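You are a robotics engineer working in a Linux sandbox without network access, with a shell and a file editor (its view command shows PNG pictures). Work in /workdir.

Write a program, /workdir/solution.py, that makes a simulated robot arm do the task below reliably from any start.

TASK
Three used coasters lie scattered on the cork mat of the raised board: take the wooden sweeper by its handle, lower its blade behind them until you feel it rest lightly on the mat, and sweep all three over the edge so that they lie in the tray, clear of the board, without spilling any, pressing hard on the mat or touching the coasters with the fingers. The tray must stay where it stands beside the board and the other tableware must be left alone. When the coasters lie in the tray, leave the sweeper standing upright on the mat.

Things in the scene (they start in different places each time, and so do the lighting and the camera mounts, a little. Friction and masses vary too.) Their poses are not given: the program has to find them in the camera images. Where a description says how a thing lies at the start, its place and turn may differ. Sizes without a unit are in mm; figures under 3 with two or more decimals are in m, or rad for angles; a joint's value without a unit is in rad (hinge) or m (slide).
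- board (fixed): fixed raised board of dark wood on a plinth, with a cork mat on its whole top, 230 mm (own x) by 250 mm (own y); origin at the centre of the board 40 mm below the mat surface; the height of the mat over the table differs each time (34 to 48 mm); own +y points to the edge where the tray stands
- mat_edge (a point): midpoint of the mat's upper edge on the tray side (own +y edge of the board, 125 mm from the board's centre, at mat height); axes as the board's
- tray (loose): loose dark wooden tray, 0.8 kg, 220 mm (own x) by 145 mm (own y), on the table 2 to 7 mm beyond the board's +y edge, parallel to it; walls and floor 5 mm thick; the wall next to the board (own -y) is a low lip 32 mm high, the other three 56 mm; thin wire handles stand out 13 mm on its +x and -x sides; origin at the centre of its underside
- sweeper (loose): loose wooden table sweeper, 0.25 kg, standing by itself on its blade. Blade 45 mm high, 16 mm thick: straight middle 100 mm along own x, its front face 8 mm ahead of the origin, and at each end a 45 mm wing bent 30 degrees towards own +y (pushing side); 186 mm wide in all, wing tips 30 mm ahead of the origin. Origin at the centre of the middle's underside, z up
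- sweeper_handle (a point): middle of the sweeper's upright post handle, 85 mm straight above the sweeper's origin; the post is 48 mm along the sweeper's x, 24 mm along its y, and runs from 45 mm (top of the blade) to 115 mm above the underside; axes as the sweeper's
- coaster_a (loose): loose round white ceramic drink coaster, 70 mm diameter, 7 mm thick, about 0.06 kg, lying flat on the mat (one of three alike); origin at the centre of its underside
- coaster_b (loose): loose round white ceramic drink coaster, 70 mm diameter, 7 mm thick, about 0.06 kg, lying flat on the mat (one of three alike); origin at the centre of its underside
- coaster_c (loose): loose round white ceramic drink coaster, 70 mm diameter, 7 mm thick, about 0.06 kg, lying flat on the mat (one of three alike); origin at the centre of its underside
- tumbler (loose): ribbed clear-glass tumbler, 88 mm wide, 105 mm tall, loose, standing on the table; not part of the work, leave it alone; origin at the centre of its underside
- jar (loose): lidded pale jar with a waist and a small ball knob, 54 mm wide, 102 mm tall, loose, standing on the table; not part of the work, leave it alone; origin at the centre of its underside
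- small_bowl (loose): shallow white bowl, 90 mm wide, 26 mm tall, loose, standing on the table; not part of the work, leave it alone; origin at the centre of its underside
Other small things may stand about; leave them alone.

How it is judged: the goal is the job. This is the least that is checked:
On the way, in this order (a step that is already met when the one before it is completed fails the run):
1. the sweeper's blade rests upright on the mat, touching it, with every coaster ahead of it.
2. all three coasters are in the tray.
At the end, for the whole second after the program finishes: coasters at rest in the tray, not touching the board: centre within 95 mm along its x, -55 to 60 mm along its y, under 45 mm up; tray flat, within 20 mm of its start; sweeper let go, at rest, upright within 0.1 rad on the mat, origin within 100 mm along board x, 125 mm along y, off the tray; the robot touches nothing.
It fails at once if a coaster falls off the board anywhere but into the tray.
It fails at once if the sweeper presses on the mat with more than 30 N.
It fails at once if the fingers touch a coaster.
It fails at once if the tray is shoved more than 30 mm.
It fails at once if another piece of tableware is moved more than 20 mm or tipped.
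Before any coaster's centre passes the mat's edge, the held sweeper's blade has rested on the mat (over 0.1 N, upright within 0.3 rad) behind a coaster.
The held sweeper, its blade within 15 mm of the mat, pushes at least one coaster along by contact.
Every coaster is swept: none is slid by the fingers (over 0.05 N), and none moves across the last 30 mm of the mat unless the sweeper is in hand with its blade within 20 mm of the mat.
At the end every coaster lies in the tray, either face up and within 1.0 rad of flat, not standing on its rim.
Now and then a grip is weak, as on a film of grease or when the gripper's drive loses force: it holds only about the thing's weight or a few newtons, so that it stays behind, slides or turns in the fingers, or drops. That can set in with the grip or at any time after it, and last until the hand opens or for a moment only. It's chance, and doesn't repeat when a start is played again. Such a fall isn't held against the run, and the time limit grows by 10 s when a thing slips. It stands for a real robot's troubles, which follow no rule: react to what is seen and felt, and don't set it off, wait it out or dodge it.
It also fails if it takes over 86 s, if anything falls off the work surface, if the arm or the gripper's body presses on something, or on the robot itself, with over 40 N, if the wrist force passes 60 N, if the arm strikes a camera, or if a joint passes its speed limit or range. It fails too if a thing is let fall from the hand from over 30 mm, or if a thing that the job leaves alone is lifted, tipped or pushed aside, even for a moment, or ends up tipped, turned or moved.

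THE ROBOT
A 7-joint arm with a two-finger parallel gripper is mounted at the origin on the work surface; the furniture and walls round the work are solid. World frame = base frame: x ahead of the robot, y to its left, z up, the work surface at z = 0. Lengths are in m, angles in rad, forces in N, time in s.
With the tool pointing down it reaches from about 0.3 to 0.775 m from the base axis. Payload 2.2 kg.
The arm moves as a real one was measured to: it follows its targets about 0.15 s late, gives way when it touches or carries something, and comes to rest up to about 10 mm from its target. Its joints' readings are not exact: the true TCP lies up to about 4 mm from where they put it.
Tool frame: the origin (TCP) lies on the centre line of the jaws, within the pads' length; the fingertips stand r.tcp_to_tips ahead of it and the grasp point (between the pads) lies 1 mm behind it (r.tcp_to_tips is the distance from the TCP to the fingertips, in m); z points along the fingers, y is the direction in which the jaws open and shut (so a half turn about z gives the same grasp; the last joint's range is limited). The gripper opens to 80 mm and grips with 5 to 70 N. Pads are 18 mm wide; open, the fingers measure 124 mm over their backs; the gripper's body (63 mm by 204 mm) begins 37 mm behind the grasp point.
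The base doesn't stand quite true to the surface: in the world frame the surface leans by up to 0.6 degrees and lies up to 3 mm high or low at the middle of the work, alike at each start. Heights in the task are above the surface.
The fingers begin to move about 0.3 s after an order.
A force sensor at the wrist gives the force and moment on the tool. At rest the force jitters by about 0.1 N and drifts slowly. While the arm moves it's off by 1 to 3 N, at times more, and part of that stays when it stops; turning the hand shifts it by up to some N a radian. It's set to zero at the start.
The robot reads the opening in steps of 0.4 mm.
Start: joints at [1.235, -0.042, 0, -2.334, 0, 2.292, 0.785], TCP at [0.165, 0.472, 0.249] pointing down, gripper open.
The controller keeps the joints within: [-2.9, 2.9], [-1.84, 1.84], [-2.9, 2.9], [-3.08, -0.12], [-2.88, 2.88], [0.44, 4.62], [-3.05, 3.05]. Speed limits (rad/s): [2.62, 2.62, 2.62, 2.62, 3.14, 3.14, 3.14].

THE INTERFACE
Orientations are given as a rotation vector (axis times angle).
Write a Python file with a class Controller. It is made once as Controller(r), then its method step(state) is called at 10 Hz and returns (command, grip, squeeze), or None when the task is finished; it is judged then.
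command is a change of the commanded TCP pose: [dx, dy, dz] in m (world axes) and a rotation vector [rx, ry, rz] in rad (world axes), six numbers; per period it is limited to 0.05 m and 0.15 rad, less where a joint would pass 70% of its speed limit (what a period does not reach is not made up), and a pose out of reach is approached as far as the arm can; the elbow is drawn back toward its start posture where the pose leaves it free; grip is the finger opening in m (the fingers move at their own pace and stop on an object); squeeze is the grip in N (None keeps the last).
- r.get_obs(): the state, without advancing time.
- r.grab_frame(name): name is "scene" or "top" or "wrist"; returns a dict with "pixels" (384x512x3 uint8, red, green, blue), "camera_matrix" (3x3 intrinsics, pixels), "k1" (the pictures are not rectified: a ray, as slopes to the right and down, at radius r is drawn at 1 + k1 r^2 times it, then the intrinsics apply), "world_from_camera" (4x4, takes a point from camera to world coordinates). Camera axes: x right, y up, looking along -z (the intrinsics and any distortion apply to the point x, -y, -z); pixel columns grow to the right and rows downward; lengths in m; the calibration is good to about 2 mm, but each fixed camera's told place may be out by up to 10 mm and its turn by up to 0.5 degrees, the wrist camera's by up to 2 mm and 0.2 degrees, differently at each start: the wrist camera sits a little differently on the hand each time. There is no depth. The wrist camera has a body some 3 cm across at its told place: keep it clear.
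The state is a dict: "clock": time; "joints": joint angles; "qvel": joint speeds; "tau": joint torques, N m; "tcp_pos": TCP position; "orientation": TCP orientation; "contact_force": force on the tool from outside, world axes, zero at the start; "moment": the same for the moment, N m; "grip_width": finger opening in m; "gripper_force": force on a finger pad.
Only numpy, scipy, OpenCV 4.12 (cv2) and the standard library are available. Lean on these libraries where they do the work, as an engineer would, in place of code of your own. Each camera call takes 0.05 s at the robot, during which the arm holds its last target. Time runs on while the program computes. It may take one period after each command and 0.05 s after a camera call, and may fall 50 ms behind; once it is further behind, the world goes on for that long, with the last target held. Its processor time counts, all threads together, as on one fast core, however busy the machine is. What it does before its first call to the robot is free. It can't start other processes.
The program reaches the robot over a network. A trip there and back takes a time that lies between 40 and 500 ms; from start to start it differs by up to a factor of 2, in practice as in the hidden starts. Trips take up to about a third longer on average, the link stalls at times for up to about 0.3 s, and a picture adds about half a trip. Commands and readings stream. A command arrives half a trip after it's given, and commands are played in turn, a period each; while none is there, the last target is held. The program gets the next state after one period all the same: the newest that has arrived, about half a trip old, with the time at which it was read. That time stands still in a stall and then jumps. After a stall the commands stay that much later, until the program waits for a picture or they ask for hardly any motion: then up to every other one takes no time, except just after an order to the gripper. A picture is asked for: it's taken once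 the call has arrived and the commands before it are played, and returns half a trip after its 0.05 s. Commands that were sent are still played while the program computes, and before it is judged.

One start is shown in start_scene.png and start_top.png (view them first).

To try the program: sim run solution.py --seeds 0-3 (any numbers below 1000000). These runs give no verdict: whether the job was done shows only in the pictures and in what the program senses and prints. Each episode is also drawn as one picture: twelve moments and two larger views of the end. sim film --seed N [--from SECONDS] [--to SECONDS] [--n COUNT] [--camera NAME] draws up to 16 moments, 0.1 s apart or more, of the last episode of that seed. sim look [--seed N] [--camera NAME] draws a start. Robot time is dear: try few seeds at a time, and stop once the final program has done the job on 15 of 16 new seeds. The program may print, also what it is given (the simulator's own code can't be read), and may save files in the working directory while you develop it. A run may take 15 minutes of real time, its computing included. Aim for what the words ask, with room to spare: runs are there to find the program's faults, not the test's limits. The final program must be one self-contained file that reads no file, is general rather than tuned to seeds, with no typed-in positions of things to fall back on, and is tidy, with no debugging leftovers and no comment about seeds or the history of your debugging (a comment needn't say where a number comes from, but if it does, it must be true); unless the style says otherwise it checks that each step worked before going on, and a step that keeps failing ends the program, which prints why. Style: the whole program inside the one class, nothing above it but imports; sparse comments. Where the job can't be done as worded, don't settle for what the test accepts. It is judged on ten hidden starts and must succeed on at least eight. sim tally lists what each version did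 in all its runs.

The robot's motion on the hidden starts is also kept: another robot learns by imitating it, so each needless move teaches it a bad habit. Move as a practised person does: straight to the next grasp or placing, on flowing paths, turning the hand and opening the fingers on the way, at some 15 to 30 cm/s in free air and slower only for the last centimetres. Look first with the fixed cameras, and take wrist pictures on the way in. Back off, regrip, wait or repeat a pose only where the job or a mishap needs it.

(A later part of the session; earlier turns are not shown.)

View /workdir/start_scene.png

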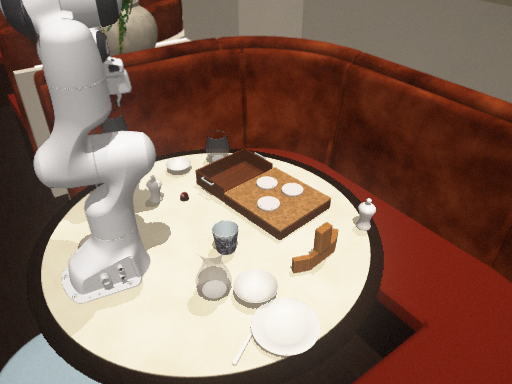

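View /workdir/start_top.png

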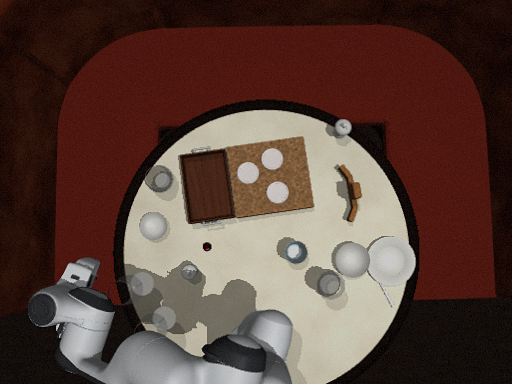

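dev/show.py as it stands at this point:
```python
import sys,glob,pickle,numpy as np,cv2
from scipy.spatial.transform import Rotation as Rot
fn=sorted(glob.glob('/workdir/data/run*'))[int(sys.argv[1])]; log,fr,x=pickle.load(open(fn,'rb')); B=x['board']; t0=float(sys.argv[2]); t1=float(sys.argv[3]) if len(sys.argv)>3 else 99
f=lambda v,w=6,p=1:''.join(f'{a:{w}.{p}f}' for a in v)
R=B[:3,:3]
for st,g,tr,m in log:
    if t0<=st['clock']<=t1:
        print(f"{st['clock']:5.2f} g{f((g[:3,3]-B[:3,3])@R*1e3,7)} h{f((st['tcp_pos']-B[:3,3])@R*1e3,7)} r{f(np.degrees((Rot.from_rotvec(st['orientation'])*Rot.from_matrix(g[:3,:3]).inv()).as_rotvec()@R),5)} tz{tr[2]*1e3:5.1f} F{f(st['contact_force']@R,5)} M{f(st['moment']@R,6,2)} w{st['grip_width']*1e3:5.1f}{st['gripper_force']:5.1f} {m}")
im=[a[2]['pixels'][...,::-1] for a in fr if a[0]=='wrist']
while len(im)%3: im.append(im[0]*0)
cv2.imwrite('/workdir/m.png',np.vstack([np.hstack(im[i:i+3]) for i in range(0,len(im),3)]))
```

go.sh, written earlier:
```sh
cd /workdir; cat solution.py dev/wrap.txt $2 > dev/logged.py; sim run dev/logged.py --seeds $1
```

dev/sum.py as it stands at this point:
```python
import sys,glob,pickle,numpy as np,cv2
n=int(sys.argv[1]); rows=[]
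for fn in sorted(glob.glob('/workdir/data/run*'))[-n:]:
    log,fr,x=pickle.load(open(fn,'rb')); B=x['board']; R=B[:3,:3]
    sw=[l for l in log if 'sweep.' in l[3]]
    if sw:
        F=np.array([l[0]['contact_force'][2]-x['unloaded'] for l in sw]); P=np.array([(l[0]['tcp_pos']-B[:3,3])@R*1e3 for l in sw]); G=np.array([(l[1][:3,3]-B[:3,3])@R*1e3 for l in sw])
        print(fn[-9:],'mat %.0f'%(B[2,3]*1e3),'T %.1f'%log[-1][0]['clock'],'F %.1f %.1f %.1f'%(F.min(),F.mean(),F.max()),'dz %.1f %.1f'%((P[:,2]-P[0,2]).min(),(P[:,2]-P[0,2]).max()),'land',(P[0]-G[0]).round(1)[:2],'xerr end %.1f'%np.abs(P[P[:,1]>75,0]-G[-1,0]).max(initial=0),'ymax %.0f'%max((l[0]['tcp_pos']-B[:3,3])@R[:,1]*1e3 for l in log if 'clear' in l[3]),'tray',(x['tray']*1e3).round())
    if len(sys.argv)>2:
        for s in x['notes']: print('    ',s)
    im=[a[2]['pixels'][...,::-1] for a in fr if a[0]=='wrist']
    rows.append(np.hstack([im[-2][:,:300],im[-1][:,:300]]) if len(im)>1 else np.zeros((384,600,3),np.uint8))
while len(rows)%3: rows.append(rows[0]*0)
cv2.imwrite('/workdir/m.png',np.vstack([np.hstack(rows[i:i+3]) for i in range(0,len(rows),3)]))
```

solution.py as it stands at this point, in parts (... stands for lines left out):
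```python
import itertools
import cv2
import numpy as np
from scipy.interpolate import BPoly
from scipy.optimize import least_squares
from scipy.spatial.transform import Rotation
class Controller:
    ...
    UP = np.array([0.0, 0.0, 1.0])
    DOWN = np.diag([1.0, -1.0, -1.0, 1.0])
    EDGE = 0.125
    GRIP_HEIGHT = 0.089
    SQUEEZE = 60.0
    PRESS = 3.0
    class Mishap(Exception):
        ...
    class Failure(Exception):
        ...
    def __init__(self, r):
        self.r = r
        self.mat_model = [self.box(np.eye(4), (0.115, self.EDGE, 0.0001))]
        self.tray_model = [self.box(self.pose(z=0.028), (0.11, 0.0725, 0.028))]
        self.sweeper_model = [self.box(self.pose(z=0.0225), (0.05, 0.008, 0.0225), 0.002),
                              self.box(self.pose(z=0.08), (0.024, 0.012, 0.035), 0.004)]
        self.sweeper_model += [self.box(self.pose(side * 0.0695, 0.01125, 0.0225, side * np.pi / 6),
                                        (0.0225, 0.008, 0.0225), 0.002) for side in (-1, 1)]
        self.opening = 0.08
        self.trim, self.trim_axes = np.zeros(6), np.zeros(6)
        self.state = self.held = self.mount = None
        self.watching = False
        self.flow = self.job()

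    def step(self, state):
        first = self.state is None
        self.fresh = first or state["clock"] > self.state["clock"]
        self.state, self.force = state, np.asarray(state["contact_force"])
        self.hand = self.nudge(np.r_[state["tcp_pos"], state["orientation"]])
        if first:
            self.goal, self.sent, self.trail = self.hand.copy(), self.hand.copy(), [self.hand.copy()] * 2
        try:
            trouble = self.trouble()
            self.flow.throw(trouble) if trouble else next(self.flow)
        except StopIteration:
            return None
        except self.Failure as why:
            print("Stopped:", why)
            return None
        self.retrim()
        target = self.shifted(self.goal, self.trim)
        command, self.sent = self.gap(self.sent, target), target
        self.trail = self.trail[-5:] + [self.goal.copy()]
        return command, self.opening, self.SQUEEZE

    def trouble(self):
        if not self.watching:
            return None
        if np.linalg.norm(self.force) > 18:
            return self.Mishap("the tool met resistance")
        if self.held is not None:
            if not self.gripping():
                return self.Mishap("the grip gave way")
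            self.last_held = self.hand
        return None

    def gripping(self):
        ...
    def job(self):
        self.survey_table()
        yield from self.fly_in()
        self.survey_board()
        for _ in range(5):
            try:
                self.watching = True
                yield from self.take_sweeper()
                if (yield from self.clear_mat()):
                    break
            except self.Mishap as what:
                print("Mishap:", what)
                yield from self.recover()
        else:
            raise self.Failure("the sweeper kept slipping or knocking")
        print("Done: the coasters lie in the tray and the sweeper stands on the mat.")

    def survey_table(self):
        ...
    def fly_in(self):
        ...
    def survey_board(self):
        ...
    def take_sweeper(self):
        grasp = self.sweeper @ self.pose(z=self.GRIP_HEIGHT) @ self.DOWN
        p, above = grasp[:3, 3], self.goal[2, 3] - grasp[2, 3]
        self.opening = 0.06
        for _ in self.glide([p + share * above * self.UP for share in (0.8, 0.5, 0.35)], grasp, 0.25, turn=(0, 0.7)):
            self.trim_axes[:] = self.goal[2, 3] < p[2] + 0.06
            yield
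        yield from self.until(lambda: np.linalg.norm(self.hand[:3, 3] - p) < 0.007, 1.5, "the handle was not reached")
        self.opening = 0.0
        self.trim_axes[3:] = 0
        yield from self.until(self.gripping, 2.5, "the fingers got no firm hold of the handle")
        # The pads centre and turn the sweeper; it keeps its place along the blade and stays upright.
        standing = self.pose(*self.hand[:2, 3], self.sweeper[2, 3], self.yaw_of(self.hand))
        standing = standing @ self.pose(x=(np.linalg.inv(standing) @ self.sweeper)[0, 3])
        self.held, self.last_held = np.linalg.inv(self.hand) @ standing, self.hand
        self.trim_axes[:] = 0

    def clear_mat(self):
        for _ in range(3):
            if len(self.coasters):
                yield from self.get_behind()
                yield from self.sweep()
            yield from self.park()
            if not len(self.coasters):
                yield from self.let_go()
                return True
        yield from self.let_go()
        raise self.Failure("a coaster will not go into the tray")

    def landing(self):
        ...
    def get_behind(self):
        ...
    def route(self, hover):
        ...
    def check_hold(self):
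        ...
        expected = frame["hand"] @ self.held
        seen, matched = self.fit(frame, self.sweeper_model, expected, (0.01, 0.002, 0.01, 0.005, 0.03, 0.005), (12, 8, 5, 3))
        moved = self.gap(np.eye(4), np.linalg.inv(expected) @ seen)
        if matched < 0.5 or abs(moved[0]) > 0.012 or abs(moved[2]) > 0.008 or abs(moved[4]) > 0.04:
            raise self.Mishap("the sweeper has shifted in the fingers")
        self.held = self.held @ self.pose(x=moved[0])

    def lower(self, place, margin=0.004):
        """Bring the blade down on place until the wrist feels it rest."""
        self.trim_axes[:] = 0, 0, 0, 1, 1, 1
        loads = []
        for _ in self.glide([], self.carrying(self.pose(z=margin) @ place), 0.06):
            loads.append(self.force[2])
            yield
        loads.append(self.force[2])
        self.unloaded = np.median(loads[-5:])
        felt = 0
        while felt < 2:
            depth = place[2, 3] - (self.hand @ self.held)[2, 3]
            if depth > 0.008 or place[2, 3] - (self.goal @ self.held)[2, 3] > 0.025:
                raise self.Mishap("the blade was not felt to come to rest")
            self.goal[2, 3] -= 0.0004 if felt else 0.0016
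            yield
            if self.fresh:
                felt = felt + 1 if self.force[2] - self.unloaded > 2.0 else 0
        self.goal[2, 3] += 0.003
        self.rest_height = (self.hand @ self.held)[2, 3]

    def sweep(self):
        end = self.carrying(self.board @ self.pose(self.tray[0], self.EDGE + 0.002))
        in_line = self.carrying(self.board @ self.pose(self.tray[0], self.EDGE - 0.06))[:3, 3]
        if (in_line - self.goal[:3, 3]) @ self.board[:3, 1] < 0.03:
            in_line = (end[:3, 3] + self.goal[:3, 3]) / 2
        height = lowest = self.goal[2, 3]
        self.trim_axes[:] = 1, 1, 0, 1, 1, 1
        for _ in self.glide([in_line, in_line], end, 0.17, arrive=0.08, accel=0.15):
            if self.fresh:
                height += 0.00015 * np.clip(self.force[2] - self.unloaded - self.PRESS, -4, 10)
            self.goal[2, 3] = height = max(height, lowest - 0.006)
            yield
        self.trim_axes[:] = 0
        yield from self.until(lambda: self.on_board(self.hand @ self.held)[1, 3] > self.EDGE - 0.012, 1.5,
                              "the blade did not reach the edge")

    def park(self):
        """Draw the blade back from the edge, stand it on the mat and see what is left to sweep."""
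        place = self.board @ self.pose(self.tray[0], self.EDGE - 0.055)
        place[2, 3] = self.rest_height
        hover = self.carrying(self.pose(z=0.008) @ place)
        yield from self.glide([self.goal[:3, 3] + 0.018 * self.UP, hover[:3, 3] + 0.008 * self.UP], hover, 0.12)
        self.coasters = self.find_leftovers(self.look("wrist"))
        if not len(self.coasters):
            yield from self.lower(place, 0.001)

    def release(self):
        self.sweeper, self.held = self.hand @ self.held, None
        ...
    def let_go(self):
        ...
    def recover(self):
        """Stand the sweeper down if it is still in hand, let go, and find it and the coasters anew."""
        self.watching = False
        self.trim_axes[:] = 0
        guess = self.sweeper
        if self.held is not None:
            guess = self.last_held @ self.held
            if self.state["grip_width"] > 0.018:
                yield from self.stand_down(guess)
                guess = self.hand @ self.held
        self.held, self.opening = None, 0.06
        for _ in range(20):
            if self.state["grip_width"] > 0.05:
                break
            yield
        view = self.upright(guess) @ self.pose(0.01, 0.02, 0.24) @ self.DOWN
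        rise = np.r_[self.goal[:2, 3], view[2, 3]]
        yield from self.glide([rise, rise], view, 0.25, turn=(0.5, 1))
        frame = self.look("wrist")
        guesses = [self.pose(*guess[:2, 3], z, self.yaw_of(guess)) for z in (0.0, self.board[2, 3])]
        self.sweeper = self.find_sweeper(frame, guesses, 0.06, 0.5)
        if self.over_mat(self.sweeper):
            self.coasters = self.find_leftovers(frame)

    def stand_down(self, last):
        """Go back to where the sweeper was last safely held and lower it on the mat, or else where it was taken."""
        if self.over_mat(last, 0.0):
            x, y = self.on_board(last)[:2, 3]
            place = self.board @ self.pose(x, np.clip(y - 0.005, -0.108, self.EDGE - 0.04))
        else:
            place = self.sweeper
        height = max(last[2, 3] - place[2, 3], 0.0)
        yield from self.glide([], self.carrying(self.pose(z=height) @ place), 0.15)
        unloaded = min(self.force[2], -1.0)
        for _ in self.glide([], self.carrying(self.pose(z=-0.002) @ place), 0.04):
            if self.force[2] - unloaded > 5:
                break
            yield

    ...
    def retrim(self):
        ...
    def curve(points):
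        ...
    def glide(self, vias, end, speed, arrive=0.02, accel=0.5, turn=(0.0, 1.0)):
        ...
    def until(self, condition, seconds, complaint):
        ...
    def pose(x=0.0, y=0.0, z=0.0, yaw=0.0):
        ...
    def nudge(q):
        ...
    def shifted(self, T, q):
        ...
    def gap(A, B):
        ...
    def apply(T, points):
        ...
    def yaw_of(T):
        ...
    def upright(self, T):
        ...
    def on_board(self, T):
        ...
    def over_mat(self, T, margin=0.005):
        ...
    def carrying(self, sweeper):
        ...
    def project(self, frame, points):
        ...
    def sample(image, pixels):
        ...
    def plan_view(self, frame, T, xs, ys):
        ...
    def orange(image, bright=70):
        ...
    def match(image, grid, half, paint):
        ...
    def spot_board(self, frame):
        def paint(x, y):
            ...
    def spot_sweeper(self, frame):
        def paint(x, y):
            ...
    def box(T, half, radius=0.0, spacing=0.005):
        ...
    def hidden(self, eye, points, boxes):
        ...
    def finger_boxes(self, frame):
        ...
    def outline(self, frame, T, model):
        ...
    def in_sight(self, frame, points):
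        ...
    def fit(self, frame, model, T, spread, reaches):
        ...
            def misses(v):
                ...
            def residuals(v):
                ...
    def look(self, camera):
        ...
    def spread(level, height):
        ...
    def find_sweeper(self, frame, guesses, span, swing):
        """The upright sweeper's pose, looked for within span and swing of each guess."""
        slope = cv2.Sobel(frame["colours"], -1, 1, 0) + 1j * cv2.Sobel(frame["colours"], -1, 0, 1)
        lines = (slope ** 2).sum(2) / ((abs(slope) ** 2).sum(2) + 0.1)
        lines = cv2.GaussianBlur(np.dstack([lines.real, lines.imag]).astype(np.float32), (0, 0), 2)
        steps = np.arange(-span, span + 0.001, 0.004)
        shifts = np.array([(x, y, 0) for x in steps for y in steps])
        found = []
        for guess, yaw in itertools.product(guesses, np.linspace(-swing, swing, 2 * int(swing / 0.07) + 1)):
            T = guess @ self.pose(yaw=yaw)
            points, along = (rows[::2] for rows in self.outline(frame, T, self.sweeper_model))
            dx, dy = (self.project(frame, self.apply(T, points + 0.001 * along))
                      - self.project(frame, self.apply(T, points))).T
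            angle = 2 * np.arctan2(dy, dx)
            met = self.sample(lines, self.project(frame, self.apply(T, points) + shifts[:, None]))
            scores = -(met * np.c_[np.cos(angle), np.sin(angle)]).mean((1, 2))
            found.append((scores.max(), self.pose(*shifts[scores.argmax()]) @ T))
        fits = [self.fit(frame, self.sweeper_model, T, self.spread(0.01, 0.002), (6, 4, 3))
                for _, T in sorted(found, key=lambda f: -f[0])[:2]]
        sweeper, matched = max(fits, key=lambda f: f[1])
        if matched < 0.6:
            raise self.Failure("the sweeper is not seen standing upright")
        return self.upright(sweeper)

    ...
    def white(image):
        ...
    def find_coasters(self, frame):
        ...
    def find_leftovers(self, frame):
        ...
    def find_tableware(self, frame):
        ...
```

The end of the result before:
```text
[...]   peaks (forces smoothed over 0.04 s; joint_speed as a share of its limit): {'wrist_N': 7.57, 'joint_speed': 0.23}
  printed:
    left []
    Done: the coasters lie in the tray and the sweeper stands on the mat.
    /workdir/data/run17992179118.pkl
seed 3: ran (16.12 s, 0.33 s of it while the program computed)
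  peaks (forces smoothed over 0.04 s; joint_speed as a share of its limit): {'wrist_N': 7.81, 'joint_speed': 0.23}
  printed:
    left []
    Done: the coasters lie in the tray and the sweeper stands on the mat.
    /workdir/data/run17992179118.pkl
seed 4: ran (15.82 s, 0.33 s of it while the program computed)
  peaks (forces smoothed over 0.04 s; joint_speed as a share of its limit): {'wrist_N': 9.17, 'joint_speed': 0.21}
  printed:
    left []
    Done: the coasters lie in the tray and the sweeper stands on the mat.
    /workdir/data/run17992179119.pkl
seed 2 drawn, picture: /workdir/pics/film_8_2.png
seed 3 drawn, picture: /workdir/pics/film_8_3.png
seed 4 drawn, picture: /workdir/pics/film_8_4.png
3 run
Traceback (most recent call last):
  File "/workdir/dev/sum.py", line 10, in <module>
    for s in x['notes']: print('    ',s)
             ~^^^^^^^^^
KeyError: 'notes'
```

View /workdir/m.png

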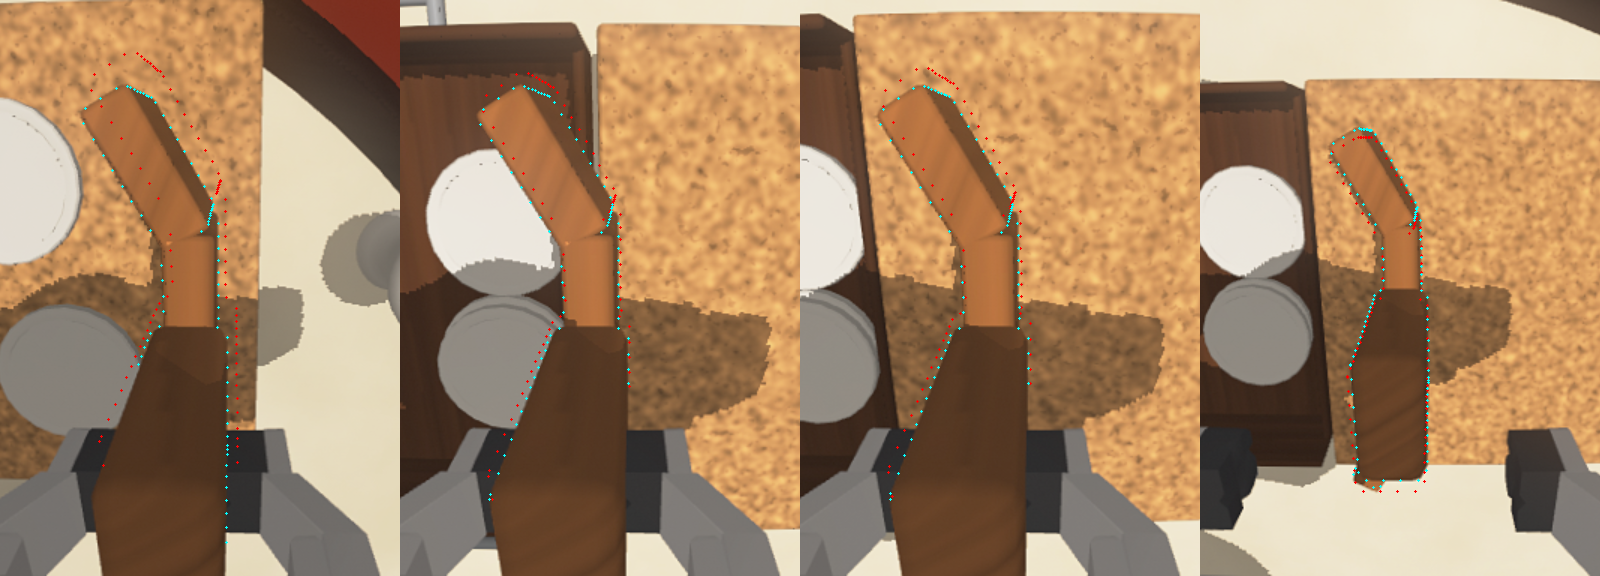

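```bash
cd /workdir; sed -i "s|s.name = f'/workdir/data/run{int(time.time()\*10)}.pkl'|import os; s.name = f'/workdir/data/run{int(time.time()*10)}_{os.getpid()}.pkl'|" dev/wrap.txt; python3 dev/show.py -1 5.5; python3 dev/sum.py 2 v
```

View /workdir/m.png

```text
 5.54 g  -59.6 -211.3   49.2 h  -66.4 -206.4  112.5 r -0.1  1.5 -0.6 tz  0.1 F -0.2  1.2 -2.2 M  0.08 -0.05 -0.02 w 60.1  0.0 take_sweeper
 5.65 g  -59.6 -211.3   45.8 h  -65.1 -206.4   93.0 r -0.1  1.4 -0.4 tz  0.1 F  0.6  2.4 -0.3 M  0.08 -0.07 -0.01 w 60.1  0.0 take_sweeper
 5.74 g  -59.6 -211.3   45.8 h  -64.6 -206.7   79.2 r -0.1  1.3 -0.2 tz  0.2 F  1.5  0.8  0.6 M  0.08 -0.06 -0.01 w 60.1  0.0 take_sweeper.until
 5.85 g  -59.6 -211.3   45.8 h  -64.4 -207.3   66.2 r -0.1  1.0 -0.0 tz  0.2 F -1.2  1.0 -0.7 M  0.07 -0.04 -0.01 w 60.1  0.0 take_sweeper.until
 5.94 g  -59.6 -211.3   45.8 h  -63.8 -207.9   58.2 r -0.1  0.8  0.1 tz  0.2 F -0.1  1.2 -0.8 M  0.07 -0.02 -0.02 w 60.1  0.0 take_sweeper.until
 6.05 g  -59.6 -211.3   45.8 h  -62.3 -208.9   51.9 r -0.1  0.6  0.2 tz  0.2 F  0.4  1.6 -0.7 M  0.08 -0.04 -0.01 w 60.1  0.0 take_sweeper.until
 6.15 g  -59.6 -211.3   45.8 h  -60.9 -209.9   48.6 r -0.1  0.4  0.3 tz  0.2 F  0.1  1.6 -0.9 M  0.07 -0.03 -0.01 w 60.1  0.0 take_sweeper.until
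 6.25 g  -59.6 -211.3   45.8 h  -59.5 -210.8   47.9 r -0.0  0.1  0.3 tz -0.1 F -0.3  1.2 -0.2 M  0.07 -0.02 -0.01 w 60.1  0.0 take_sweeper.until
 6.35 g  -59.6 -211.3   45.8 h  -58.2 -211.5   48.4 r  0.1 -0.1  0.2 tz -0.5 F -0.6  0.9 -0.1 M  0.05 -0.03 -0.02 w 60.1  0.0 take_sweeper.until
 6.44 g  -59.6 -211.3   45.8 h  -57.4 -212.0   48.6 r  0.2 -0.3  0.2 tz -0.9 F -0.1  1.2 -0.1 M  0.06 -0.02 -0.01 w 60.1  0.0 take_sweeper.until
 6.54 g  -59.6 -211.3   45.8 h  -56.9 -212.1   48.6 r  0.3 -0.4  0.1 tz -1.3 F  0.3  1.4  0.0 M  0.06 -0.01 -0.01 w 60.1  0.0 take_sweeper.until
 6.65 g  -59.6 -211.3   45.8 h  -56.6 -212.1   48.4 r  0.4 -0.5  0.0 tz -1.7 F -0.0  1.3  0.3 M  0.05 -0.01 -0.01 w 60.1  0.0 take_sweeper.until
 6.74 g  -59.6 -211.3   45.8 h  -56.5 -211.9   48.2 r  0.6 -0.6 -0.0 tz -2.0 F -0.3  1.6  0.1 M  0.05 -0.00 -0.01 w 59.0  0.0 take_sweeper.until
 6.85 g  -59.6 -211.3   45.8 h  -56.4 -211.7   48.0 r  0.7 -0.6 -0.1 tz -2.4 F -0.1  1.5 -0.0 M  0.05 -0.01 -0.01 w 49.9  0.0 take_sweeper.until
 6.95 g  -59.6 -211.3   45.8 h  -56.3 -211.6   47.7 r  0.8 -0.7 -0.1 tz -2.7 F  0.3  1.5  0.2 M  0.04  0.00 -0.01 w 40.1  0.0 take_sweeper.until
 7.04 g  -59.6 -211.3   45.8 h  -56.3 -211.4   47.6 r  0.9 -0.7 -0.1 tz -2.9 F  0.1  1.3  0.1 M  0.04 -0.00 -0.02 w 31.0  0.0 take_sweeper.until
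 7.15 g  -59.6 -211.3   50.3 h  -56.3 -211.4   47.3 r  1.0 -0.8 -0.1 tz -2.9 F -1.0  1.8  4.1 M  0.23  0.25 -0.02 w 23.8 60.0 clear_mat.get_behind.glide
 7.23 g  -59.6 -211.3   59.7 h  -56.2 -211.6   47.3 r  1.0 -0.8 -0.0 tz -2.9 F -1.7  2.5  7.4 M  0.37  0.42 -0.02 w 23.8 60.0 clear_mat.get_behind.glide
 7.34 g  -59.6 -211.3   74.1 h  -56.0 -211.7   47.2 r  1.0 -0.9  0.1 tz -2.9 F -1.6  3.0  8.7 M  0.41  0.44 -0.04 w 23.8 60.0 clear_mat.get_behind.glide
 7.44 g  -59.5 -211.1   93.1 h  -55.9 -211.9   47.2 r  1.0 -0.9  0.2 tz -2.9 F -1.6  2.6  8.4 M  0.42  0.41 -0.06 w 23.8 60.0 clear_mat.get_behind.glide
 7.54 g  -58.7 -209.4  112.9 h  -55.8 -212.0   47.3 r  1.0 -0.9  0.5 tz -2.9 F -0.2  2.4  5.6 M  0.34  0.19 -0.06 w 23.8 60.0 clear_mat.get_behind.glide
 7.65 g  -52.4 -196.7  124.8 h  -55.8 -212.2   47.5 r  0.7 -0.8  1.5 tz -2.9 F -0.1  2.3 -1.5 M  0.13  0.07 -0.02 w 23.8 60.0 clear_mat.get_behind.glide
 7.75 g  -43.4 -178.9  125.5 h  -55.3 -213.6   49.5 r  0.2 -0.7  2.9 tz -2.9 F -0.2  1.2 -4.1 M  0.06  0.10 -0.01 w 23.8 60.0 clear_mat.get_behind.glide
 7.84 g  -34.5 -161.2  124.4 h  -52.3 -215.5   57.6 r -0.5 -1.1  4.2 tz -2.9 F -0.0  0.8 -4.0 M  0.00  0.03 -0.00 w 23.8 60.0 clear_mat.get_behind.glide
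 7.94 g  -25.6 -143.4  122.5 h  -48.5 -216.1   74.5 r -1.0 -1.5  5.3 tz -2.9 F -0.2  3.2 -3.9 M  0.03  0.04 -0.01 w 23.8 60.0 clear_mat.get_behind.glide
 8.04 g  -17.5 -127.2  120.4 h  -45.8 -214.2   96.4 r -1.0 -1.8  5.9 tz -2.9 F -0.2 -0.2 -1.5 M -0.13  0.07 -0.02 w 23.8 60.0 clear_mat.get_behind.glide
 8.15 g  -10.6 -113.5  118.2 h  -41.8 -203.8  116.5 r -0.7 -2.0  5.5 tz -2.9 F -0.7 -2.7  0.3 M -0.15  0.14 -0.02 w 23.8 60.0 clear_mat.get_behind.glide
 8.25 g   -5.1 -102.6  116.2 h  -35.3 -185.5  123.8 r -0.2 -2.1  4.8 tz -2.9 F  0.3  1.1  0.5 M -0.04  0.10 -0.01 w 23.8 60.0 clear_mat.get_behind.glide
 8.35 g   -1.0  -94.3  114.5 h  -28.5 -163.4  122.1 r  0.2 -1.9  3.9 tz -2.9 F -0.6  3.0 -2.4 M  0.07  0.07 -0.00 w 23.8 60.0 clear_mat.get_behind.glide
 8.44 g    1.8  -88.7  113.2 h  -23.5 -144.3  119.5 r  0.6 -1.6  3.1 tz -2.9 F -1.1  2.0 -2.5 M  0.08  0.00 -0.01 w 23.8 60.0 clear_mat.get_behind.glide
 8.55 g    3.4  -85.6  112.5 h  -18.4 -125.8  116.9 r  0.9 -1.3  2.3 tz -2.9 F -1.9  1.8 -3.4 M  0.08  0.07 -0.01 w 23.8 60.0 clear_mat.get_behind.glide
 8.64 g    3.3  -85.6  108.5 h  -13.4 -113.7  115.6 r  1.0 -1.2  1.8 tz -2.9 F  0.4  1.3 -3.3 M  0.06  0.05 -0.01 w 23.8 60.0 clear_mat.get_behind.lower
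 9.09 g    3.2  -85.6  103.0 h    1.3  -87.4  108.8 r  1.1 -0.8  1.1 tz -2.9 F  0.2  1.6 -2.2 M  0.03  0.01 -0.01 w 23.8 60.0 clear_mat.get_behind.lower
 9.19 g    3.1  -85.6   97.6 h    1.5  -87.4  108.4 r  1.1 -0.8  1.0 tz -2.9 F -0.2  1.2 -2.0 M -0.02  0.00 -0.01 w 23.8 60.0 clear_mat.get_behind.lower
 9.29 g    3.0  -85.6   94.5 h    0.8  -87.4  106.5 r  1.0 -0.6  0.9 tz -2.9 F  0.3  1.2 -1.8 M -0.04  0.03 -0.01 w 23.8 60.0 clear_mat.get_behind.lower
 9.38 g    3.0  -85.6   92.9 h    0.0  -87.6  102.4 r  0.9 -0.3  0.8 tz -2.9 F -0.2  1.5 -1.8 M -0.01  0.02 -0.02 w 23.8 60.0 clear_mat.get_behind.lower
 9.49 g    3.0  -85.7   91.3 h   -0.5  -87.9   96.0 r  0.7 -0.1  0.6 tz -2.9 F  0.3  1.8 -2.4 M  0.01  0.01 -0.01 w 23.8 60.0 clear_mat.get_behind.lower
 9.58 g    3.0  -85.7   89.7 h   -0.1  -88.3   92.4 r  0.6 -0.0  0.5 tz -2.9 F  1.6  0.9 -0.6 M -0.09 -0.26 -0.00 w 23.8 60.0 clear_mat.get_behind.lower
 9.69 g    3.0  -85.7   89.3 h    0.7  -88.4   92.4 r  0.4 -0.1  0.3 tz -2.9 F -0.1  1.5  0.9 M  0.09  0.16 -0.01 w 23.8 60.0 clear_mat.get_behind.lower
 9.79 g    3.0  -82.9   92.5 h    0.7  -88.3   92.3 r  0.3 -0.1  0.3 tz -2.9 F -0.8  1.6  2.6 M  0.15  0.26  0.01 w 23.8 60.0 clear_mat.sweep
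 9.88 g    3.0  -78.8   92.9 h    0.8  -88.2   92.3 r  0.2 -0.1  0.2 tz -2.9 F -1.4  1.8  3.5 M  0.19  0.30  0.01 w 23.8 60.0 clear_mat.sweep
 9.99 g    3.0  -73.2   93.1 h    0.9  -88.0   92.3 r  0.1 -0.1  0.1 tz -2.9 F -1.3  0.8  2.6 M -0.12  0.27 -0.00 w 23.8 60.0 clear_mat.sweep
10.09 g    3.0  -66.2   92.9 h    1.2  -86.9   92.3 r  0.0 -0.0  0.1 tz -2.9 F -0.6 -0.0 -0.5 M -0.23  0.06 -0.01 w 23.8 60.0 clear_mat.sweep
10.19 g    3.0  -57.6   92.7 h    1.8  -82.9   92.3 r -0.1 -0.0  0.0 tz -2.9 F -0.4  0.8 -0.1 M -0.21  0.04 -0.01 w 23.8 60.0 clear_mat.sweep
10.29 g    3.0  -47.7   92.5 h    2.8  -76.3   92.3 r -0.1  0.0  0.1 tz -2.9 F -0.6  0.3 -0.3 M -0.20  0.02 -0.01 w 23.8 60.0 clear_mat.sweep
10.39 g    3.0  -36.3   92.2 h    3.9  -68.6   92.3 r -0.1  0.0  0.1 tz -2.9 F -0.2  1.0 -0.9 M -0.21  0.01 -0.02 w 23.8 60.0 clear_mat.sweep
10.48 g    3.0  -23.4   92.0 h    4.8  -61.2   92.3 r -0.1  0.0  0.1 tz -2.9 F -0.4  0.3 -0.5 M -0.27 -0.02 -0.02 w 23.8 60.0 clear_mat.sweep
10.59 g    3.0   -9.1   91.7 h    5.8  -51.7   92.3 r -0.1  0.1  0.1 tz -2.9 F -0.6 -0.8 -0.7 M -0.37 -0.03 -0.02 w 23.8 60.0 clear_mat.sweep
10.69 g    3.0    6.7   91.8 h    6.7  -41.0   92.2 r -0.2  0.1  0.1 tz -2.9 F -0.5 -1.5  1.9 M -0.47 -0.02 -0.01 w 23.8 60.0 clear_mat.sweep
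10.78 g    3.0   23.4   91.8 h    7.5  -29.7   92.2 r -0.2  0.1  0.1 tz -2.9 F -0.3 -2.4  1.5 M -0.89 -0.02 -0.07 w 23.8 60.0 clear_mat.sweep
10.89 g    3.0   40.1   92.2 h    8.3  -14.8   92.1 r -0.2  0.0  0.2 tz -2.9 F -0.8 -1.6  3.8 M -0.71 -0.02 -0.02 w 23.8 60.0 clear_mat.sweep
10.97 g    3.0   56.8   92.7 h    8.5   -2.0   92.1 r -0.3  0.0  0.2 tz -2.9 F  1.0 -0.4  4.5 M -0.73 -0.04 -0.01 w 23.8 60.0 clear_mat.sweep
11.08 g    3.0   73.6   93.4 h    8.3   16.1   92.1 r -0.3  0.0  0.2 tz -2.9 F -0.1 -0.4  5.3 M -0.71 -0.05 -0.01 w 23.8 60.0 clear_mat.sweep
11.19 g    3.0   90.3   93.6 h    7.3   35.1   92.1 r -0.3  0.1  0.2 tz -2.9 F  0.2 -1.4  2.4 M -0.48 -0.07 -0.01 w 23.8 60.0 clear_mat.sweep
11.28 g    3.0  105.4   93.8 h    6.0   51.1   92.2 r -0.2  0.1  0.2 tz -2.9 F -0.1 -0.9  2.9 M -0.50 -0.08 -0.00 w 23.8 60.0 clear_mat.sweep
11.38 g    3.0  117.7   93.8 h    4.1   67.9   92.2 r -0.2  0.1  0.2 tz -2.9 F -1.7  1.0  1.3 M -0.41 -0.08 -0.01 w 23.8 60.0 clear_mat.sweep
11.48 g    3.0  127.0   93.6 h    1.7   84.3   92.2 r -0.2  0.1  0.2 tz -2.9 F  1.8  1.0 -0.4 M -0.34 -0.08 -0.01 w 23.8 60.0 clear_mat.sweep
11.59 g    3.0  127.0   93.6 h   -1.2  101.0   92.3 r -0.2  0.1  0.1 tz -2.9 F -0.2  1.6 -1.1 M -0.06 -0.03 -0.01 w 23.8 60.0 clear_mat.sweep.until
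11.69 g    3.0  125.9   97.6 h   -3.7  114.0   92.4 r -0.2  0.1  0.0 tz -2.9 F -0.5  2.2 -1.8 M  0.02  0.03 -0.01 w 23.8 60.0 clear_mat.park.glide
11.79 g    3.0  119.3  102.9 h   -4.5  122.9   92.4 r -0.1  0.1 -0.0 tz -2.9 F  0.2  2.1 -0.9 M  0.09  0.04 -0.00 w 23.8 60.0 clear_mat.park.glide
11.88 g    3.0  108.3  105.8 h   -4.1  125.3   92.5 r -0.1  0.0 -0.1 tz -2.9 F -0.7  1.8 -1.8 M  0.14  0.07 -0.01 w 23.8 60.0 clear_mat.park.glide
11.99 g    3.0   97.0  106.6 h   -2.7  123.8   93.1 r -0.1 -0.1 -0.3 tz -2.9 F  0.1  1.7 -2.1 M  0.10  0.04 -0.01 w 23.8 60.0 clear_mat.park.glide
12.08 g    3.0   86.0  106.1 h   -0.3  119.8   94.1 r -0.2 -0.3 -0.8 tz -2.9 F  0.4  2.3 -2.3 M  0.15  0.00 -0.01 w 23.8 60.0 clear_mat.park.glide
12.18 g    3.0   77.5  104.6 h    2.5  110.9   95.1 r -0.3 -0.4 -1.4 tz -2.9 F -0.4  2.5 -1.6 M  0.13  0.02 -0.02 w 23.8 60.0 clear_mat.park.glide
12.28 g    3.0   71.9  102.5 h    5.3   98.6   96.1 r -0.5 -0.6 -1.6 tz -2.9 F -0.5  2.0 -2.4 M  0.06 -0.01 -0.01 w 23.8 60.0 clear_mat.park.glide
12.38 g    3.0   70.0  100.1 h    7.0   85.9   96.3 r -0.7 -0.6 -1.7 tz -2.9 F  0.6 -0.6 -0.8 M -0.00 -0.03 -0.02 w 23.8 60.0 clear_mat.park.glide
12.49 g    3.0   70.0   96.2 h    6.6   75.2   94.9 r -0.8 -0.4 -1.7 tz -2.9 F -0.3 -0.4 -3.0 M -0.03 -0.01 -0.02 w 23.8 60.0 clear_mat.park.lower
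12.73 g    3.0   70.0   93.1 h    4.1   67.9   92.3 r -1.0 -0.0 -1.5 tz -2.9 F  0.2  1.8 -1.0 M  0.17  0.06 -0.04 w 23.8 60.0 clear_mat.park.lower
12.83 g    3.0   70.0   91.5 h    4.1   67.9   92.3 r -1.0 -0.0 -1.4 tz -2.9 F  0.6  1.4 -0.7 M  0.15 -0.01 -0.05 w 23.8 60.0 clear_mat.park.lower
12.93 g    3.0   70.0   91.1 h    4.0   67.9   92.2 r -1.0  0.0 -1.3 tz -2.9 F  0.4  1.5  1.8 M  0.17 -0.04 -0.09 w 23.8 60.0 clear_mat.park.lower
13.04 g    3.0   70.0   94.1 h    3.9   67.9   92.2 r -1.0  0.0 -1.2 tz -2.9 F  0.5  1.4  3.7 M  0.20 -0.01 -0.13 w 23.8 60.0 clear_mat.let_go.release.until
13.14 g    3.0   70.0   94.1 h    4.0   67.9   92.1 r -1.0 -0.0 -1.0 tz -2.9 F  0.1  1.5  4.9 M  0.15  0.09 -0.15 w 23.8 60.0 clear_mat.let_go.release.until
13.23 g    3.0   70.0   94.1 h    4.0   67.9   92.1 r -0.9 -0.0 -0.9 tz -2.9 F  0.1  1.4  4.2 M  0.09  0.05 -0.13 w 23.8 60.0 clear_mat.let_go.release.until
13.34 g    3.0   70.0   94.1 h    4.0   67.8   92.1 r -0.8  0.0 -0.7 tz -2.9 F -0.4  1.5  4.0 M  0.05  0.04 -0.09 w 23.8 60.0 clear_mat.let_go.release.until
13.43 g    3.0   70.0   94.1 h    4.0   67.8   92.1 r -0.7  0.0 -0.4 tz -2.9 F  0.5  2.1  0.7 M  0.06 -0.07 -0.01 w 24.6  0.0 clear_mat.let_go.release.until
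13.54 g    3.0   70.0   98.3 h    2.7   67.7   91.2 r -0.6  0.2 -0.2 tz -2.9 F  0.2  1.6 -0.4 M  0.05  0.01 -0.01 w 32.9  0.0 clear_mat.let_go.glide
13.64 g    3.0   70.0  107.0 h    2.0   67.6   90.7 r -0.5  0.3  0.0 tz -2.9 F -0.3  1.8 -0.1 M  0.06  0.00 -0.01 w 42.7  0.0 clear_mat.let_go.glide
13.74 g    3.0   70.0  120.3 h    2.1   67.6   90.7 r -0.4  0.3  0.1 tz -2.9 F  0.0  1.4  0.0 M  0.05 -0.01 -0.01 w 52.5  0.0 clear_mat.let_go.glide
13.83 g    3.0   70.1  134.5 h    2.3   67.6   91.2 r -0.3  0.2  0.1 tz -2.9 F -0.0  1.5 -0.6 M  0.05  0.03 -0.02 w 59.0  0.0 clear_mat.let_go.glide
13.93 g    3.0   70.1  146.0 h    4.2   67.8   95.7 r -0.3 -0.3  0.1 tz -2.9 F -0.7  1.4 -1.2 M  0.04  0.06 -0.01 w 59.7  0.0 clear_mat.let_go.glide
14.03 g    3.0   70.1  154.8 h    7.9   68.2  106.6 r -0.1 -1.3  0.1 tz -2.9 F -0.3  2.2 -0.5 M  0.05  0.00 -0.01 w 60.1  0.0 clear_mat.let_go.glide
14.14 g    3.0   70.1  160.8 h    9.6   68.3  122.7 r -0.1 -1.9  0.1 tz -2.9 F  1.2  3.1 -0.2 M  0.05  0.02 -0.01 w 60.1  0.0 clear_mat.let_go.glide
14.24 g    3.0   70.1  164.1 h    9.1   68.3  137.5 r -0.1 -2.0  0.1 tz -2.9 F  0.2  0.8  0.6 M  0.05  0.03 -0.02 w 60.1  0.0 clear_mat.let_go.glide
14.34 g    3.0   70.1  164.1 h    7.8   68.1  148.6 r -0.1 -2.0  0.1 tz -2.9 F -1.1  0.7 -0.1 M  0.05  0.05 -0.00 w 60.1  0.0 
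79118.pkl mat 33 T 15.0 F 3.5 3.6 3.8 dz 0.0 0.0 land [ -1.8 -35.6] xerr end 2.4 ymax 126 tray [  2. 199.]
     mat 0.99 [0.3, 6.7, 0.6, -0.0, 0.0, 0.1]
     tray 1.00 [1.4, -3.2, -0.8, 0.0, -0.0, 0.1]
     mat 1.00 [-7.1, -8.2, -8.8, 0.0, -0.0, 0.0]
     sw 0.92 [-0.2, -2.0, -1.8, -0.0, 0.0, -1.2]
     sw 0.92 [-0.1, -1.8, -1.4, -0.0, 0.0, 4.2]
     route [[423.0, -426.0, 160.0], [442.0, -322.0, 160.0], [462.0, -218.0, 145.0]]
     sw 0.84 [-1.0, 0.9, 1.0, 1.2, -0.6, 0.3]
     mat 0.92 [0.0, -1.1, 2.3, 0.0, 0.0, 0.1]
     sw 0.94 [0.6, 0.6, 1.7, 0.1, -0.0, 0.5]
     sw 0.68 [-4.3, 1.7, -3.2, 0.0, 0.1, -3.5]
79119.pkl mat 40 T 14.3 F -0.1 -0.1 -0.1 dz 0.0 0.0 land [ -4.3 -26. ] xerr end 4.3 ymax 125 tray [  0. 200.]
     mat 1.00 [2.4, 3.6, -0.1, 0.0, 0.0, -0.5]
     tray 1.00 [-0.2, -2.4, -1.1, 0.0, -0.0, 0.1]
     mat 0.98 [12.1, -6.9, -1.1, 0.1, 0.0, 0.6]
     sw 0.93 [-1.0, -1.8, -3.4, -0.0, 0.0, 0.4]
     sw 0.94 [-1.1, 2.0, -3.7, -0.0, 0.0, 6.0]
     route [[433.0, -249.0, 167.0], [470.0, -189.0, 167.0], [507.0, -129.0, 152.0]]
     sw 0.88 [0.3, 0.4, 1.2, 0.9, -0.7, 0.2]
     mat 0.91 [0.7, -2.3, 2.4, 0.0, 0.0, 0.1]
     sw 0.91 [-0.5, 0.7, 1.5, 0.1, -0.0, 0.8]
     sw 0.81 [6.6, -3.3, 1.2, -0.0, 0.0, 6.0]
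```

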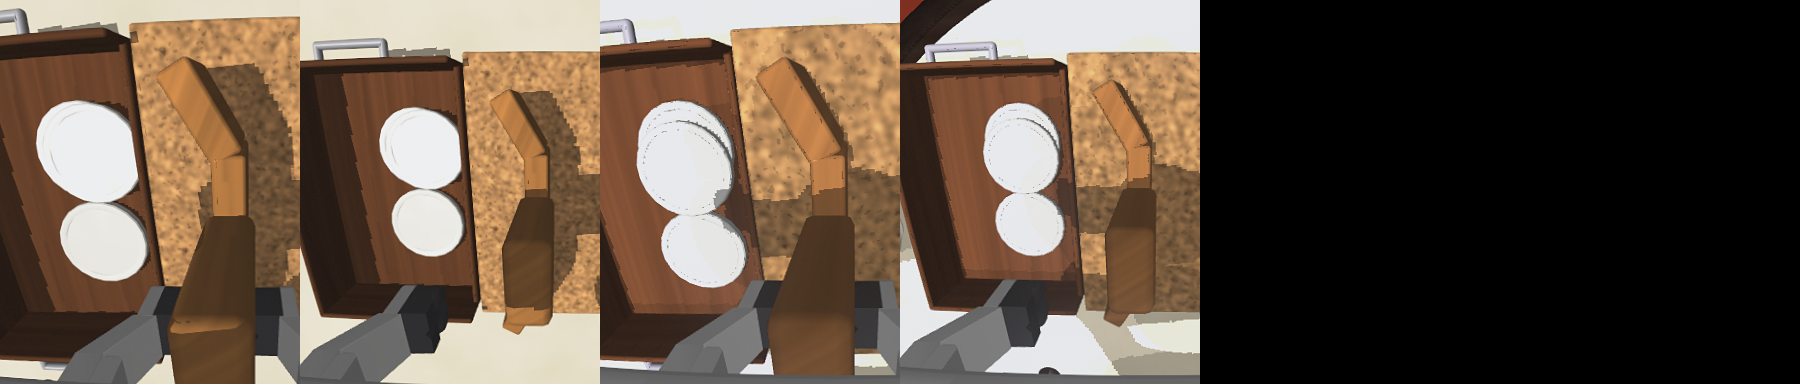

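```bash
cd /workdir; python3 - <<'E'
s=open('solution.py').read()
def rep(a,b):
    global s
    assert s.count(a)==1,a
    s=s.replace(a,b)
a=s.index('        self.opening = 0.0\n        self.trim_axes[3:] = 0'); b=s.index('    def clear_mat')
s=s[:a]+'''        self.trim_axes[:] = 0
        if not (yield from self.close()):
            print("Mishap: the grip feels weak")
            yield from self.open()
            if not (yield from self.close()):
                raise self.Mishap("the fingers got no firm hold of the handle")
        # The pads centre the post and square it to themselves; only its place and lean between them stay free.
        found = np.linalg.inv(self.hand @ self.DOWN) @ self.sweeper
        lean = np.arctan2(found[0, 2], found[2, 2])
        self.held = self.DOWN @ self.nudge([found[0, 3], 0, found[2, 3], 0, lean, 0])
        self.last_firm = self.last_touched = self.hand

    def close(self):
        self.opening = 0.0
        yield from self.until(lambda: self.state["grip_width"] < 0.0258, 3.0, "the fingers did not close")
        for _ in range(5):
            if self.gripping():
                return True
            yield
        return False

    def open(self):
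        self.held, self.opening = None, 0.06
        wider = min(self.state["grip_width"] + 0.006, 0.055)
        yield from self.until(lambda: self.state["grip_width"] > wider, 2.0, "the fingers did not open")

'''+s[b:]
rep('''        if not self.watching:
            return None
        if np.linalg.norm(self.force) > 18:
            return self.Mishap("the tool met resistance")
        if self.held is not None:
            if not self.gripping():
                return self.Mishap("the grip gave way")
            self.last_held = self.hand
        return None
''','''        if self.held is not None and self.state["grip_width"] > 0.018:
            self.last_touched = self.hand
        if self.watching and np.linalg.norm(self.force) > 18:
            return self.Mishap("the tool met resistance")
        if self.watching and self.held is not None:
            if not self.gripping():
                return self.Mishap("the grip gave way")
            self.last_firm = self.hand
        return None
''')
rep('''        except self.Failure as why:''','''        except (self.Failure, self.Mishap) as why:''')
rep('''                if (yield from self.clear_mat()):
                    break
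''','''                yield from self.clear_mat()
                break
''')
rep('''            if not len(self.coasters):
                yield from self.let_go()
                return True
        yield from self.let_go()
        raise self.Failure("a coaster will not go into the tray")
''','''            if not len(self.coasters):
                break
        yield from self.let_go()
        if len(self.coasters):
            raise self.Failure("a coaster will not go into the tray")
''')
rep('''    def lower(self, place, margin=0.004):''','''    def lower(self, place, vias=(), speed=0.06):''')
rep('''self.glide([], self.carrying(self.pose(z=margin) @ place), 0.06)''','''self.glide(vias, self.carrying(self.pose(z=0.004) @ place), speed)''')
a=s.index('        hover = self.carrying(self.pose(z=0.008)'); b=s.index('        self.trim_axes[:] = 0\n        yield from self.glide([], self.pose(z=0.07)')
s=s[:a]+'''        vias = [self.goal[:3, 3] + 0.018 * self.UP, self.carrying(place)[:3, 3] + 0.022 * self.UP]
        yield from self.lower(place, vias, 0.12)
        self.coasters = self.find_leftovers(self.look("wrist"))

    def let_go(self):
        self.sweeper = self.hand @ self.held
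        yield from self.open()
'''+s[b:]
a=s.index('        guess = self.sweeper\n'); b=s.index('        view = self.upright(guess)')
s=s[:a]+'''        guess = self.sweeper
        if self.held is not None:
            for _ in self.stand_down():
                if self.state["grip_width"] < 0.018:
                    break
                yield
            guess = self.last_touched @ self.held
        yield from self.open()
'''+s[b:]
a=s.index('    def stand_down'); b=s.index('    # Motion')
s=s[:a]+'''    def stand_down(self):
        """Put the sweeper where it last stood firmly on the mat, else on the landing place or where it was taken."""
        x, y, z = self.on_board(self.last_firm @ self.held)[:3, 3]
        if self.over_mat(self.last_firm @ self.held, 0.0) and (z < 0.008 or y > 0.05):
            place = self.board @ self.pose(x, np.clip(y - 0.005, -0.11, self.EDGE - 0.04))
        elif self.over_mat(self.goal @ self.held, -0.02):
            place = self.landing()
        else:
            place = self.sweeper
        height = max((self.goal @ self.held)[2, 3] - place[2, 3], 0.0)
        yield from self.glide([], self.carrying(self.pose(z=height) @ place), 0.2, accel=1.0)
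        for _ in self.glide([], self.carrying(self.pose(z=-0.002) @ place), 0.06):
            if self.force[2] > 4:
                break
            yield

'''+s[b:]
rep("self.trim_axes[:] = 1, 1, 0, 1, 1, 1","self.trim_axes[:] = 0, 0, 0, 1, 1, 1")
rep("for guess, yaw in itertools.product(guesses, np.linspace(-swing, swing, 2 * int(swing / 0.07) + 1))","for guess, yaw in itertools.product(guesses, np.linspace(-swing, swing, 2 * round(swing / 0.07) + 1))")
open('solution.py','w').write(s)
E
sed -i "s/'sweep.' in l\[3\]/l[3].endswith('.sweep')/; s/'xerr end %.1f'%np.abs(P\[P\[:,1\]>75,0\]-G\[-1,0\]).max(initial=0)/'xerr',(np.interp([-60,-20,20,60,100,120],Q[:,1],Q[:,0])-G[-1,0]).round(),'yaw %.0f'%np.degrees(np.arctan2(R[1,0],R[0,0]))/; s/^        print(fn/        k=[i for i,l in enumerate(log) if l is sw[0]][0]; Q=np.array([(l[0]['tcp_pos']-B[:3,3])@R*1e3 for l in log[k:k+len(sw)+4]])\n        print(fn/" dev/sum.py
bash dev/go.sh 5-10 | grep -v -e drawn -e pkl; python3 dev/sum.py 6
```

View /workdir/m.png

```text
seed 5: ran (16.57 s, 0.31 s of it while the program computed)
  peaks (forces smoothed over 0.04 s; joint_speed as a share of its limit): {'wrist_N': 6.04, 'joint_speed': 0.23}
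  printed:
    left []
    Done: the coasters lie in the tray and the sweeper stands on the mat.
seed 6: ran (32.95 s, 0.45 s of it while the program computed)
  peaks (forces smoothed over 0.04 s; joint_speed as a share of its limit): {'wrist_N': 7.32, 'joint_speed': 0.22}
  printed:
    Mishap: the grip gave way
    left [[106.0, 161.0], [106.0, 161.0]]
    left [[49.0, 161.0], [73.0, 161.0]]
    left [[47.0, 161.0], [73.0, 161.0]]
    Stopped: a coaster will not go into the tray
seed 7: ran (24.83 s, 0.46 s of it while the program computed)
  peaks (forces smoothed over 0.04 s; joint_speed as a share of its limit): {'wrist_N': 9.74, 'joint_speed': 0.22}
  printed:
    Mishap: the grip gave way
    left []
    Done: the coasters lie in the tray and the sweeper stands on the mat.
seed 8: ran (38.75 s, 0.64 s of it while the program computed)
  peaks (forces smoothed over 0.04 s; joint_speed as a share of its limit): {'wrist_N': 7.01, 'joint_speed': 0.22}
  printed:
    Mishap: the grip gave way
    Mishap: the tool met resistance
    left [[-57.0, -20.0], [-54.0, -20.0], [-25.0, 79.0], [-23.0, 79.0], [41.0, -28.0], [42.0, -28.0]]
    left [[106.0, 161.0], [106.0, 161.0]]
    left [[71.0, 161.0], [73.0, 161.0]]
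    left [[70.0, 161.0], [73.0, 161.0]]
    Stopped: a coaster will not go into the tray
seed 9: ran (26.52 s, 0.29 s of it while the program computed)
  peaks (forces smoothed over 0.04 s; joint_speed as a share of its limit): {'wrist_N': 6.02, 'joint_speed': 0.18}
  printed:
    left [[106.0, 162.0], [106.0, 162.0]]
    left [[15.0, 162.0], [15.0, 162.0], [93.0, 161.0], [93.0, 161.0]]
    left [[16.0, 162.0], [16.0, 162.0], [94.0, 161.0], [94.0, 161.0]]
    Stopped: a coaster will not go into the tray
seed 10: ran (18.54 s, 0.33 s of it while the program computed)
  peaks (forces smoothed over 0.04 s; joint_speed as a share of its limit): {'wrist_N': 8.17, 'joint_speed': 0.23}
  printed:
    left []
    Done: the coasters lie in the tray and the sweeper stands on the mat.
6 run
_2089.pkl mat 35 T 15.1 F 3.3 5.6 8.4 dz -0.3 0.0 land [ 1.8 -6. ] xerr [3. 6. 7. 8. 8. 8.] yaw -1 ymax 123 tray [  9. 198.]
_2090.pkl mat 41 T 31.4 F 0.4 5.5 9.0 dz -0.2 0.6 land [ 0.3 -5.2] xerr [7. 8. 7. 5. 1. 1.] yaw 1 ymax 124 tray [ -4. 202.]
_2091.pkl mat 37 T 37.2 F 1.1 4.7 8.9 dz -0.2 0.2 land [ 1.7 -3.6] xerr [ 5.  6.  7.  7. -1. -1.] yaw 10 ymax 125 tray [ -2. 199.]
_2092.pkl mat 31 T 23.3 F -1.3 3.6 6.2 dz -1.1 0.0 land [-1.3 -7.3] xerr [ 4.  6.  6.  3. -3. -3.] yaw -2 ymax 122 tray [  5. 199.]
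_2136.pkl mat 43 T 25.0 F 2.3 4.8 8.1 dz -0.3 0.3 land [-0.7 -4. ] xerr [11. 11. 10. 10.  3.  3.] yaw 10 ymax 122 tray [ -0. 198.]
_2145.pkl mat 39 T 17.0 F -0.5 4.0 7.7 dz -0.0 1.0 land [ 3.8 -6. ] xerr [ 7. 10.  9.  5.  3.  3.] yaw -4 ymax 125 tray [  1. 201.]
```

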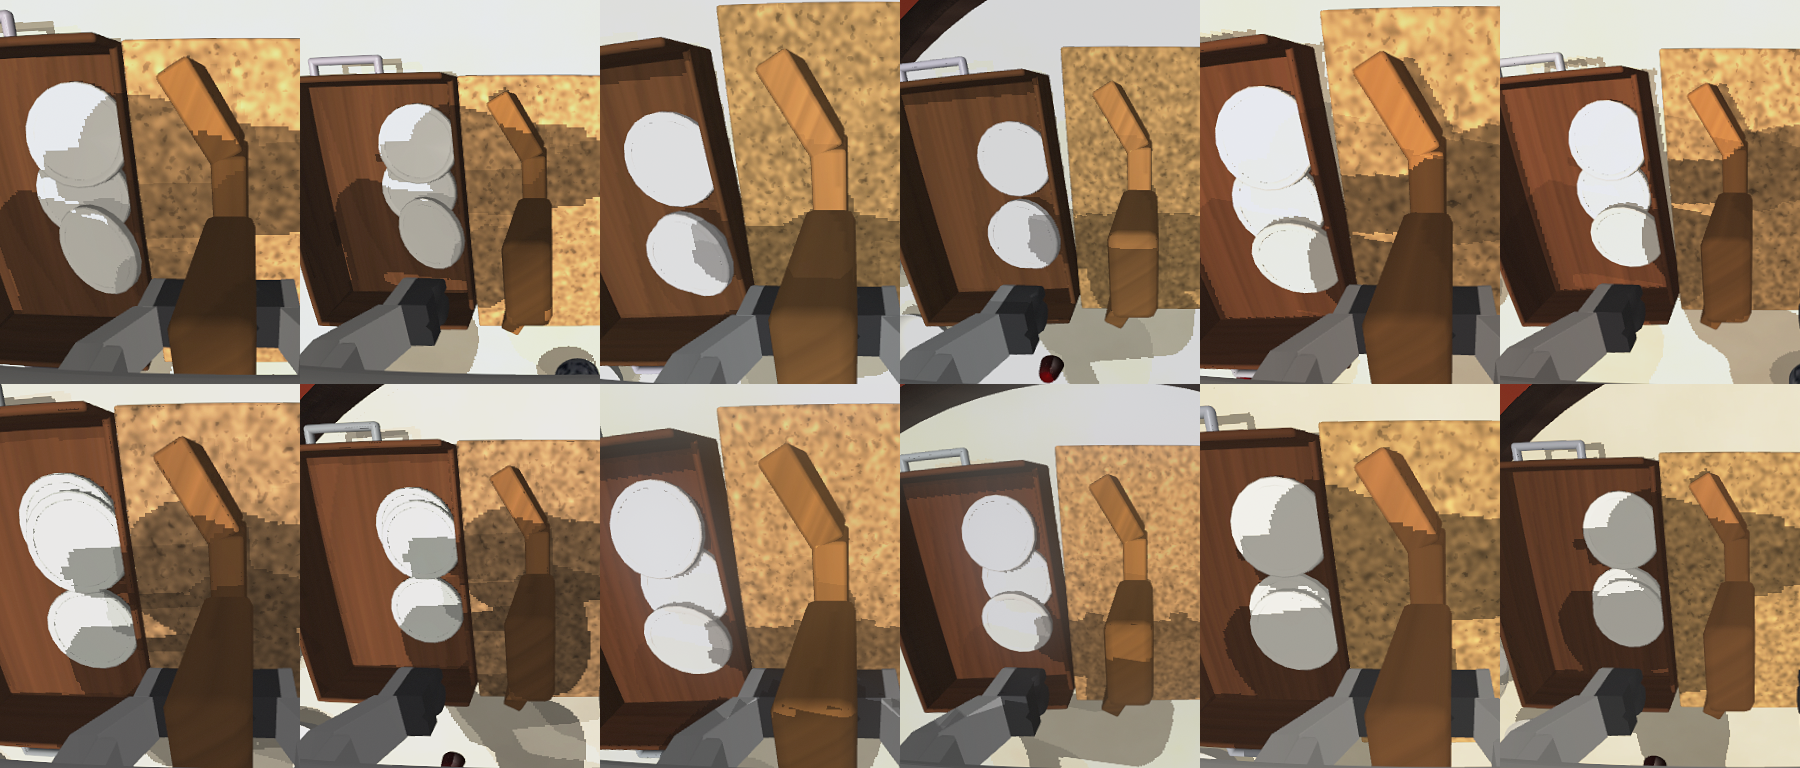

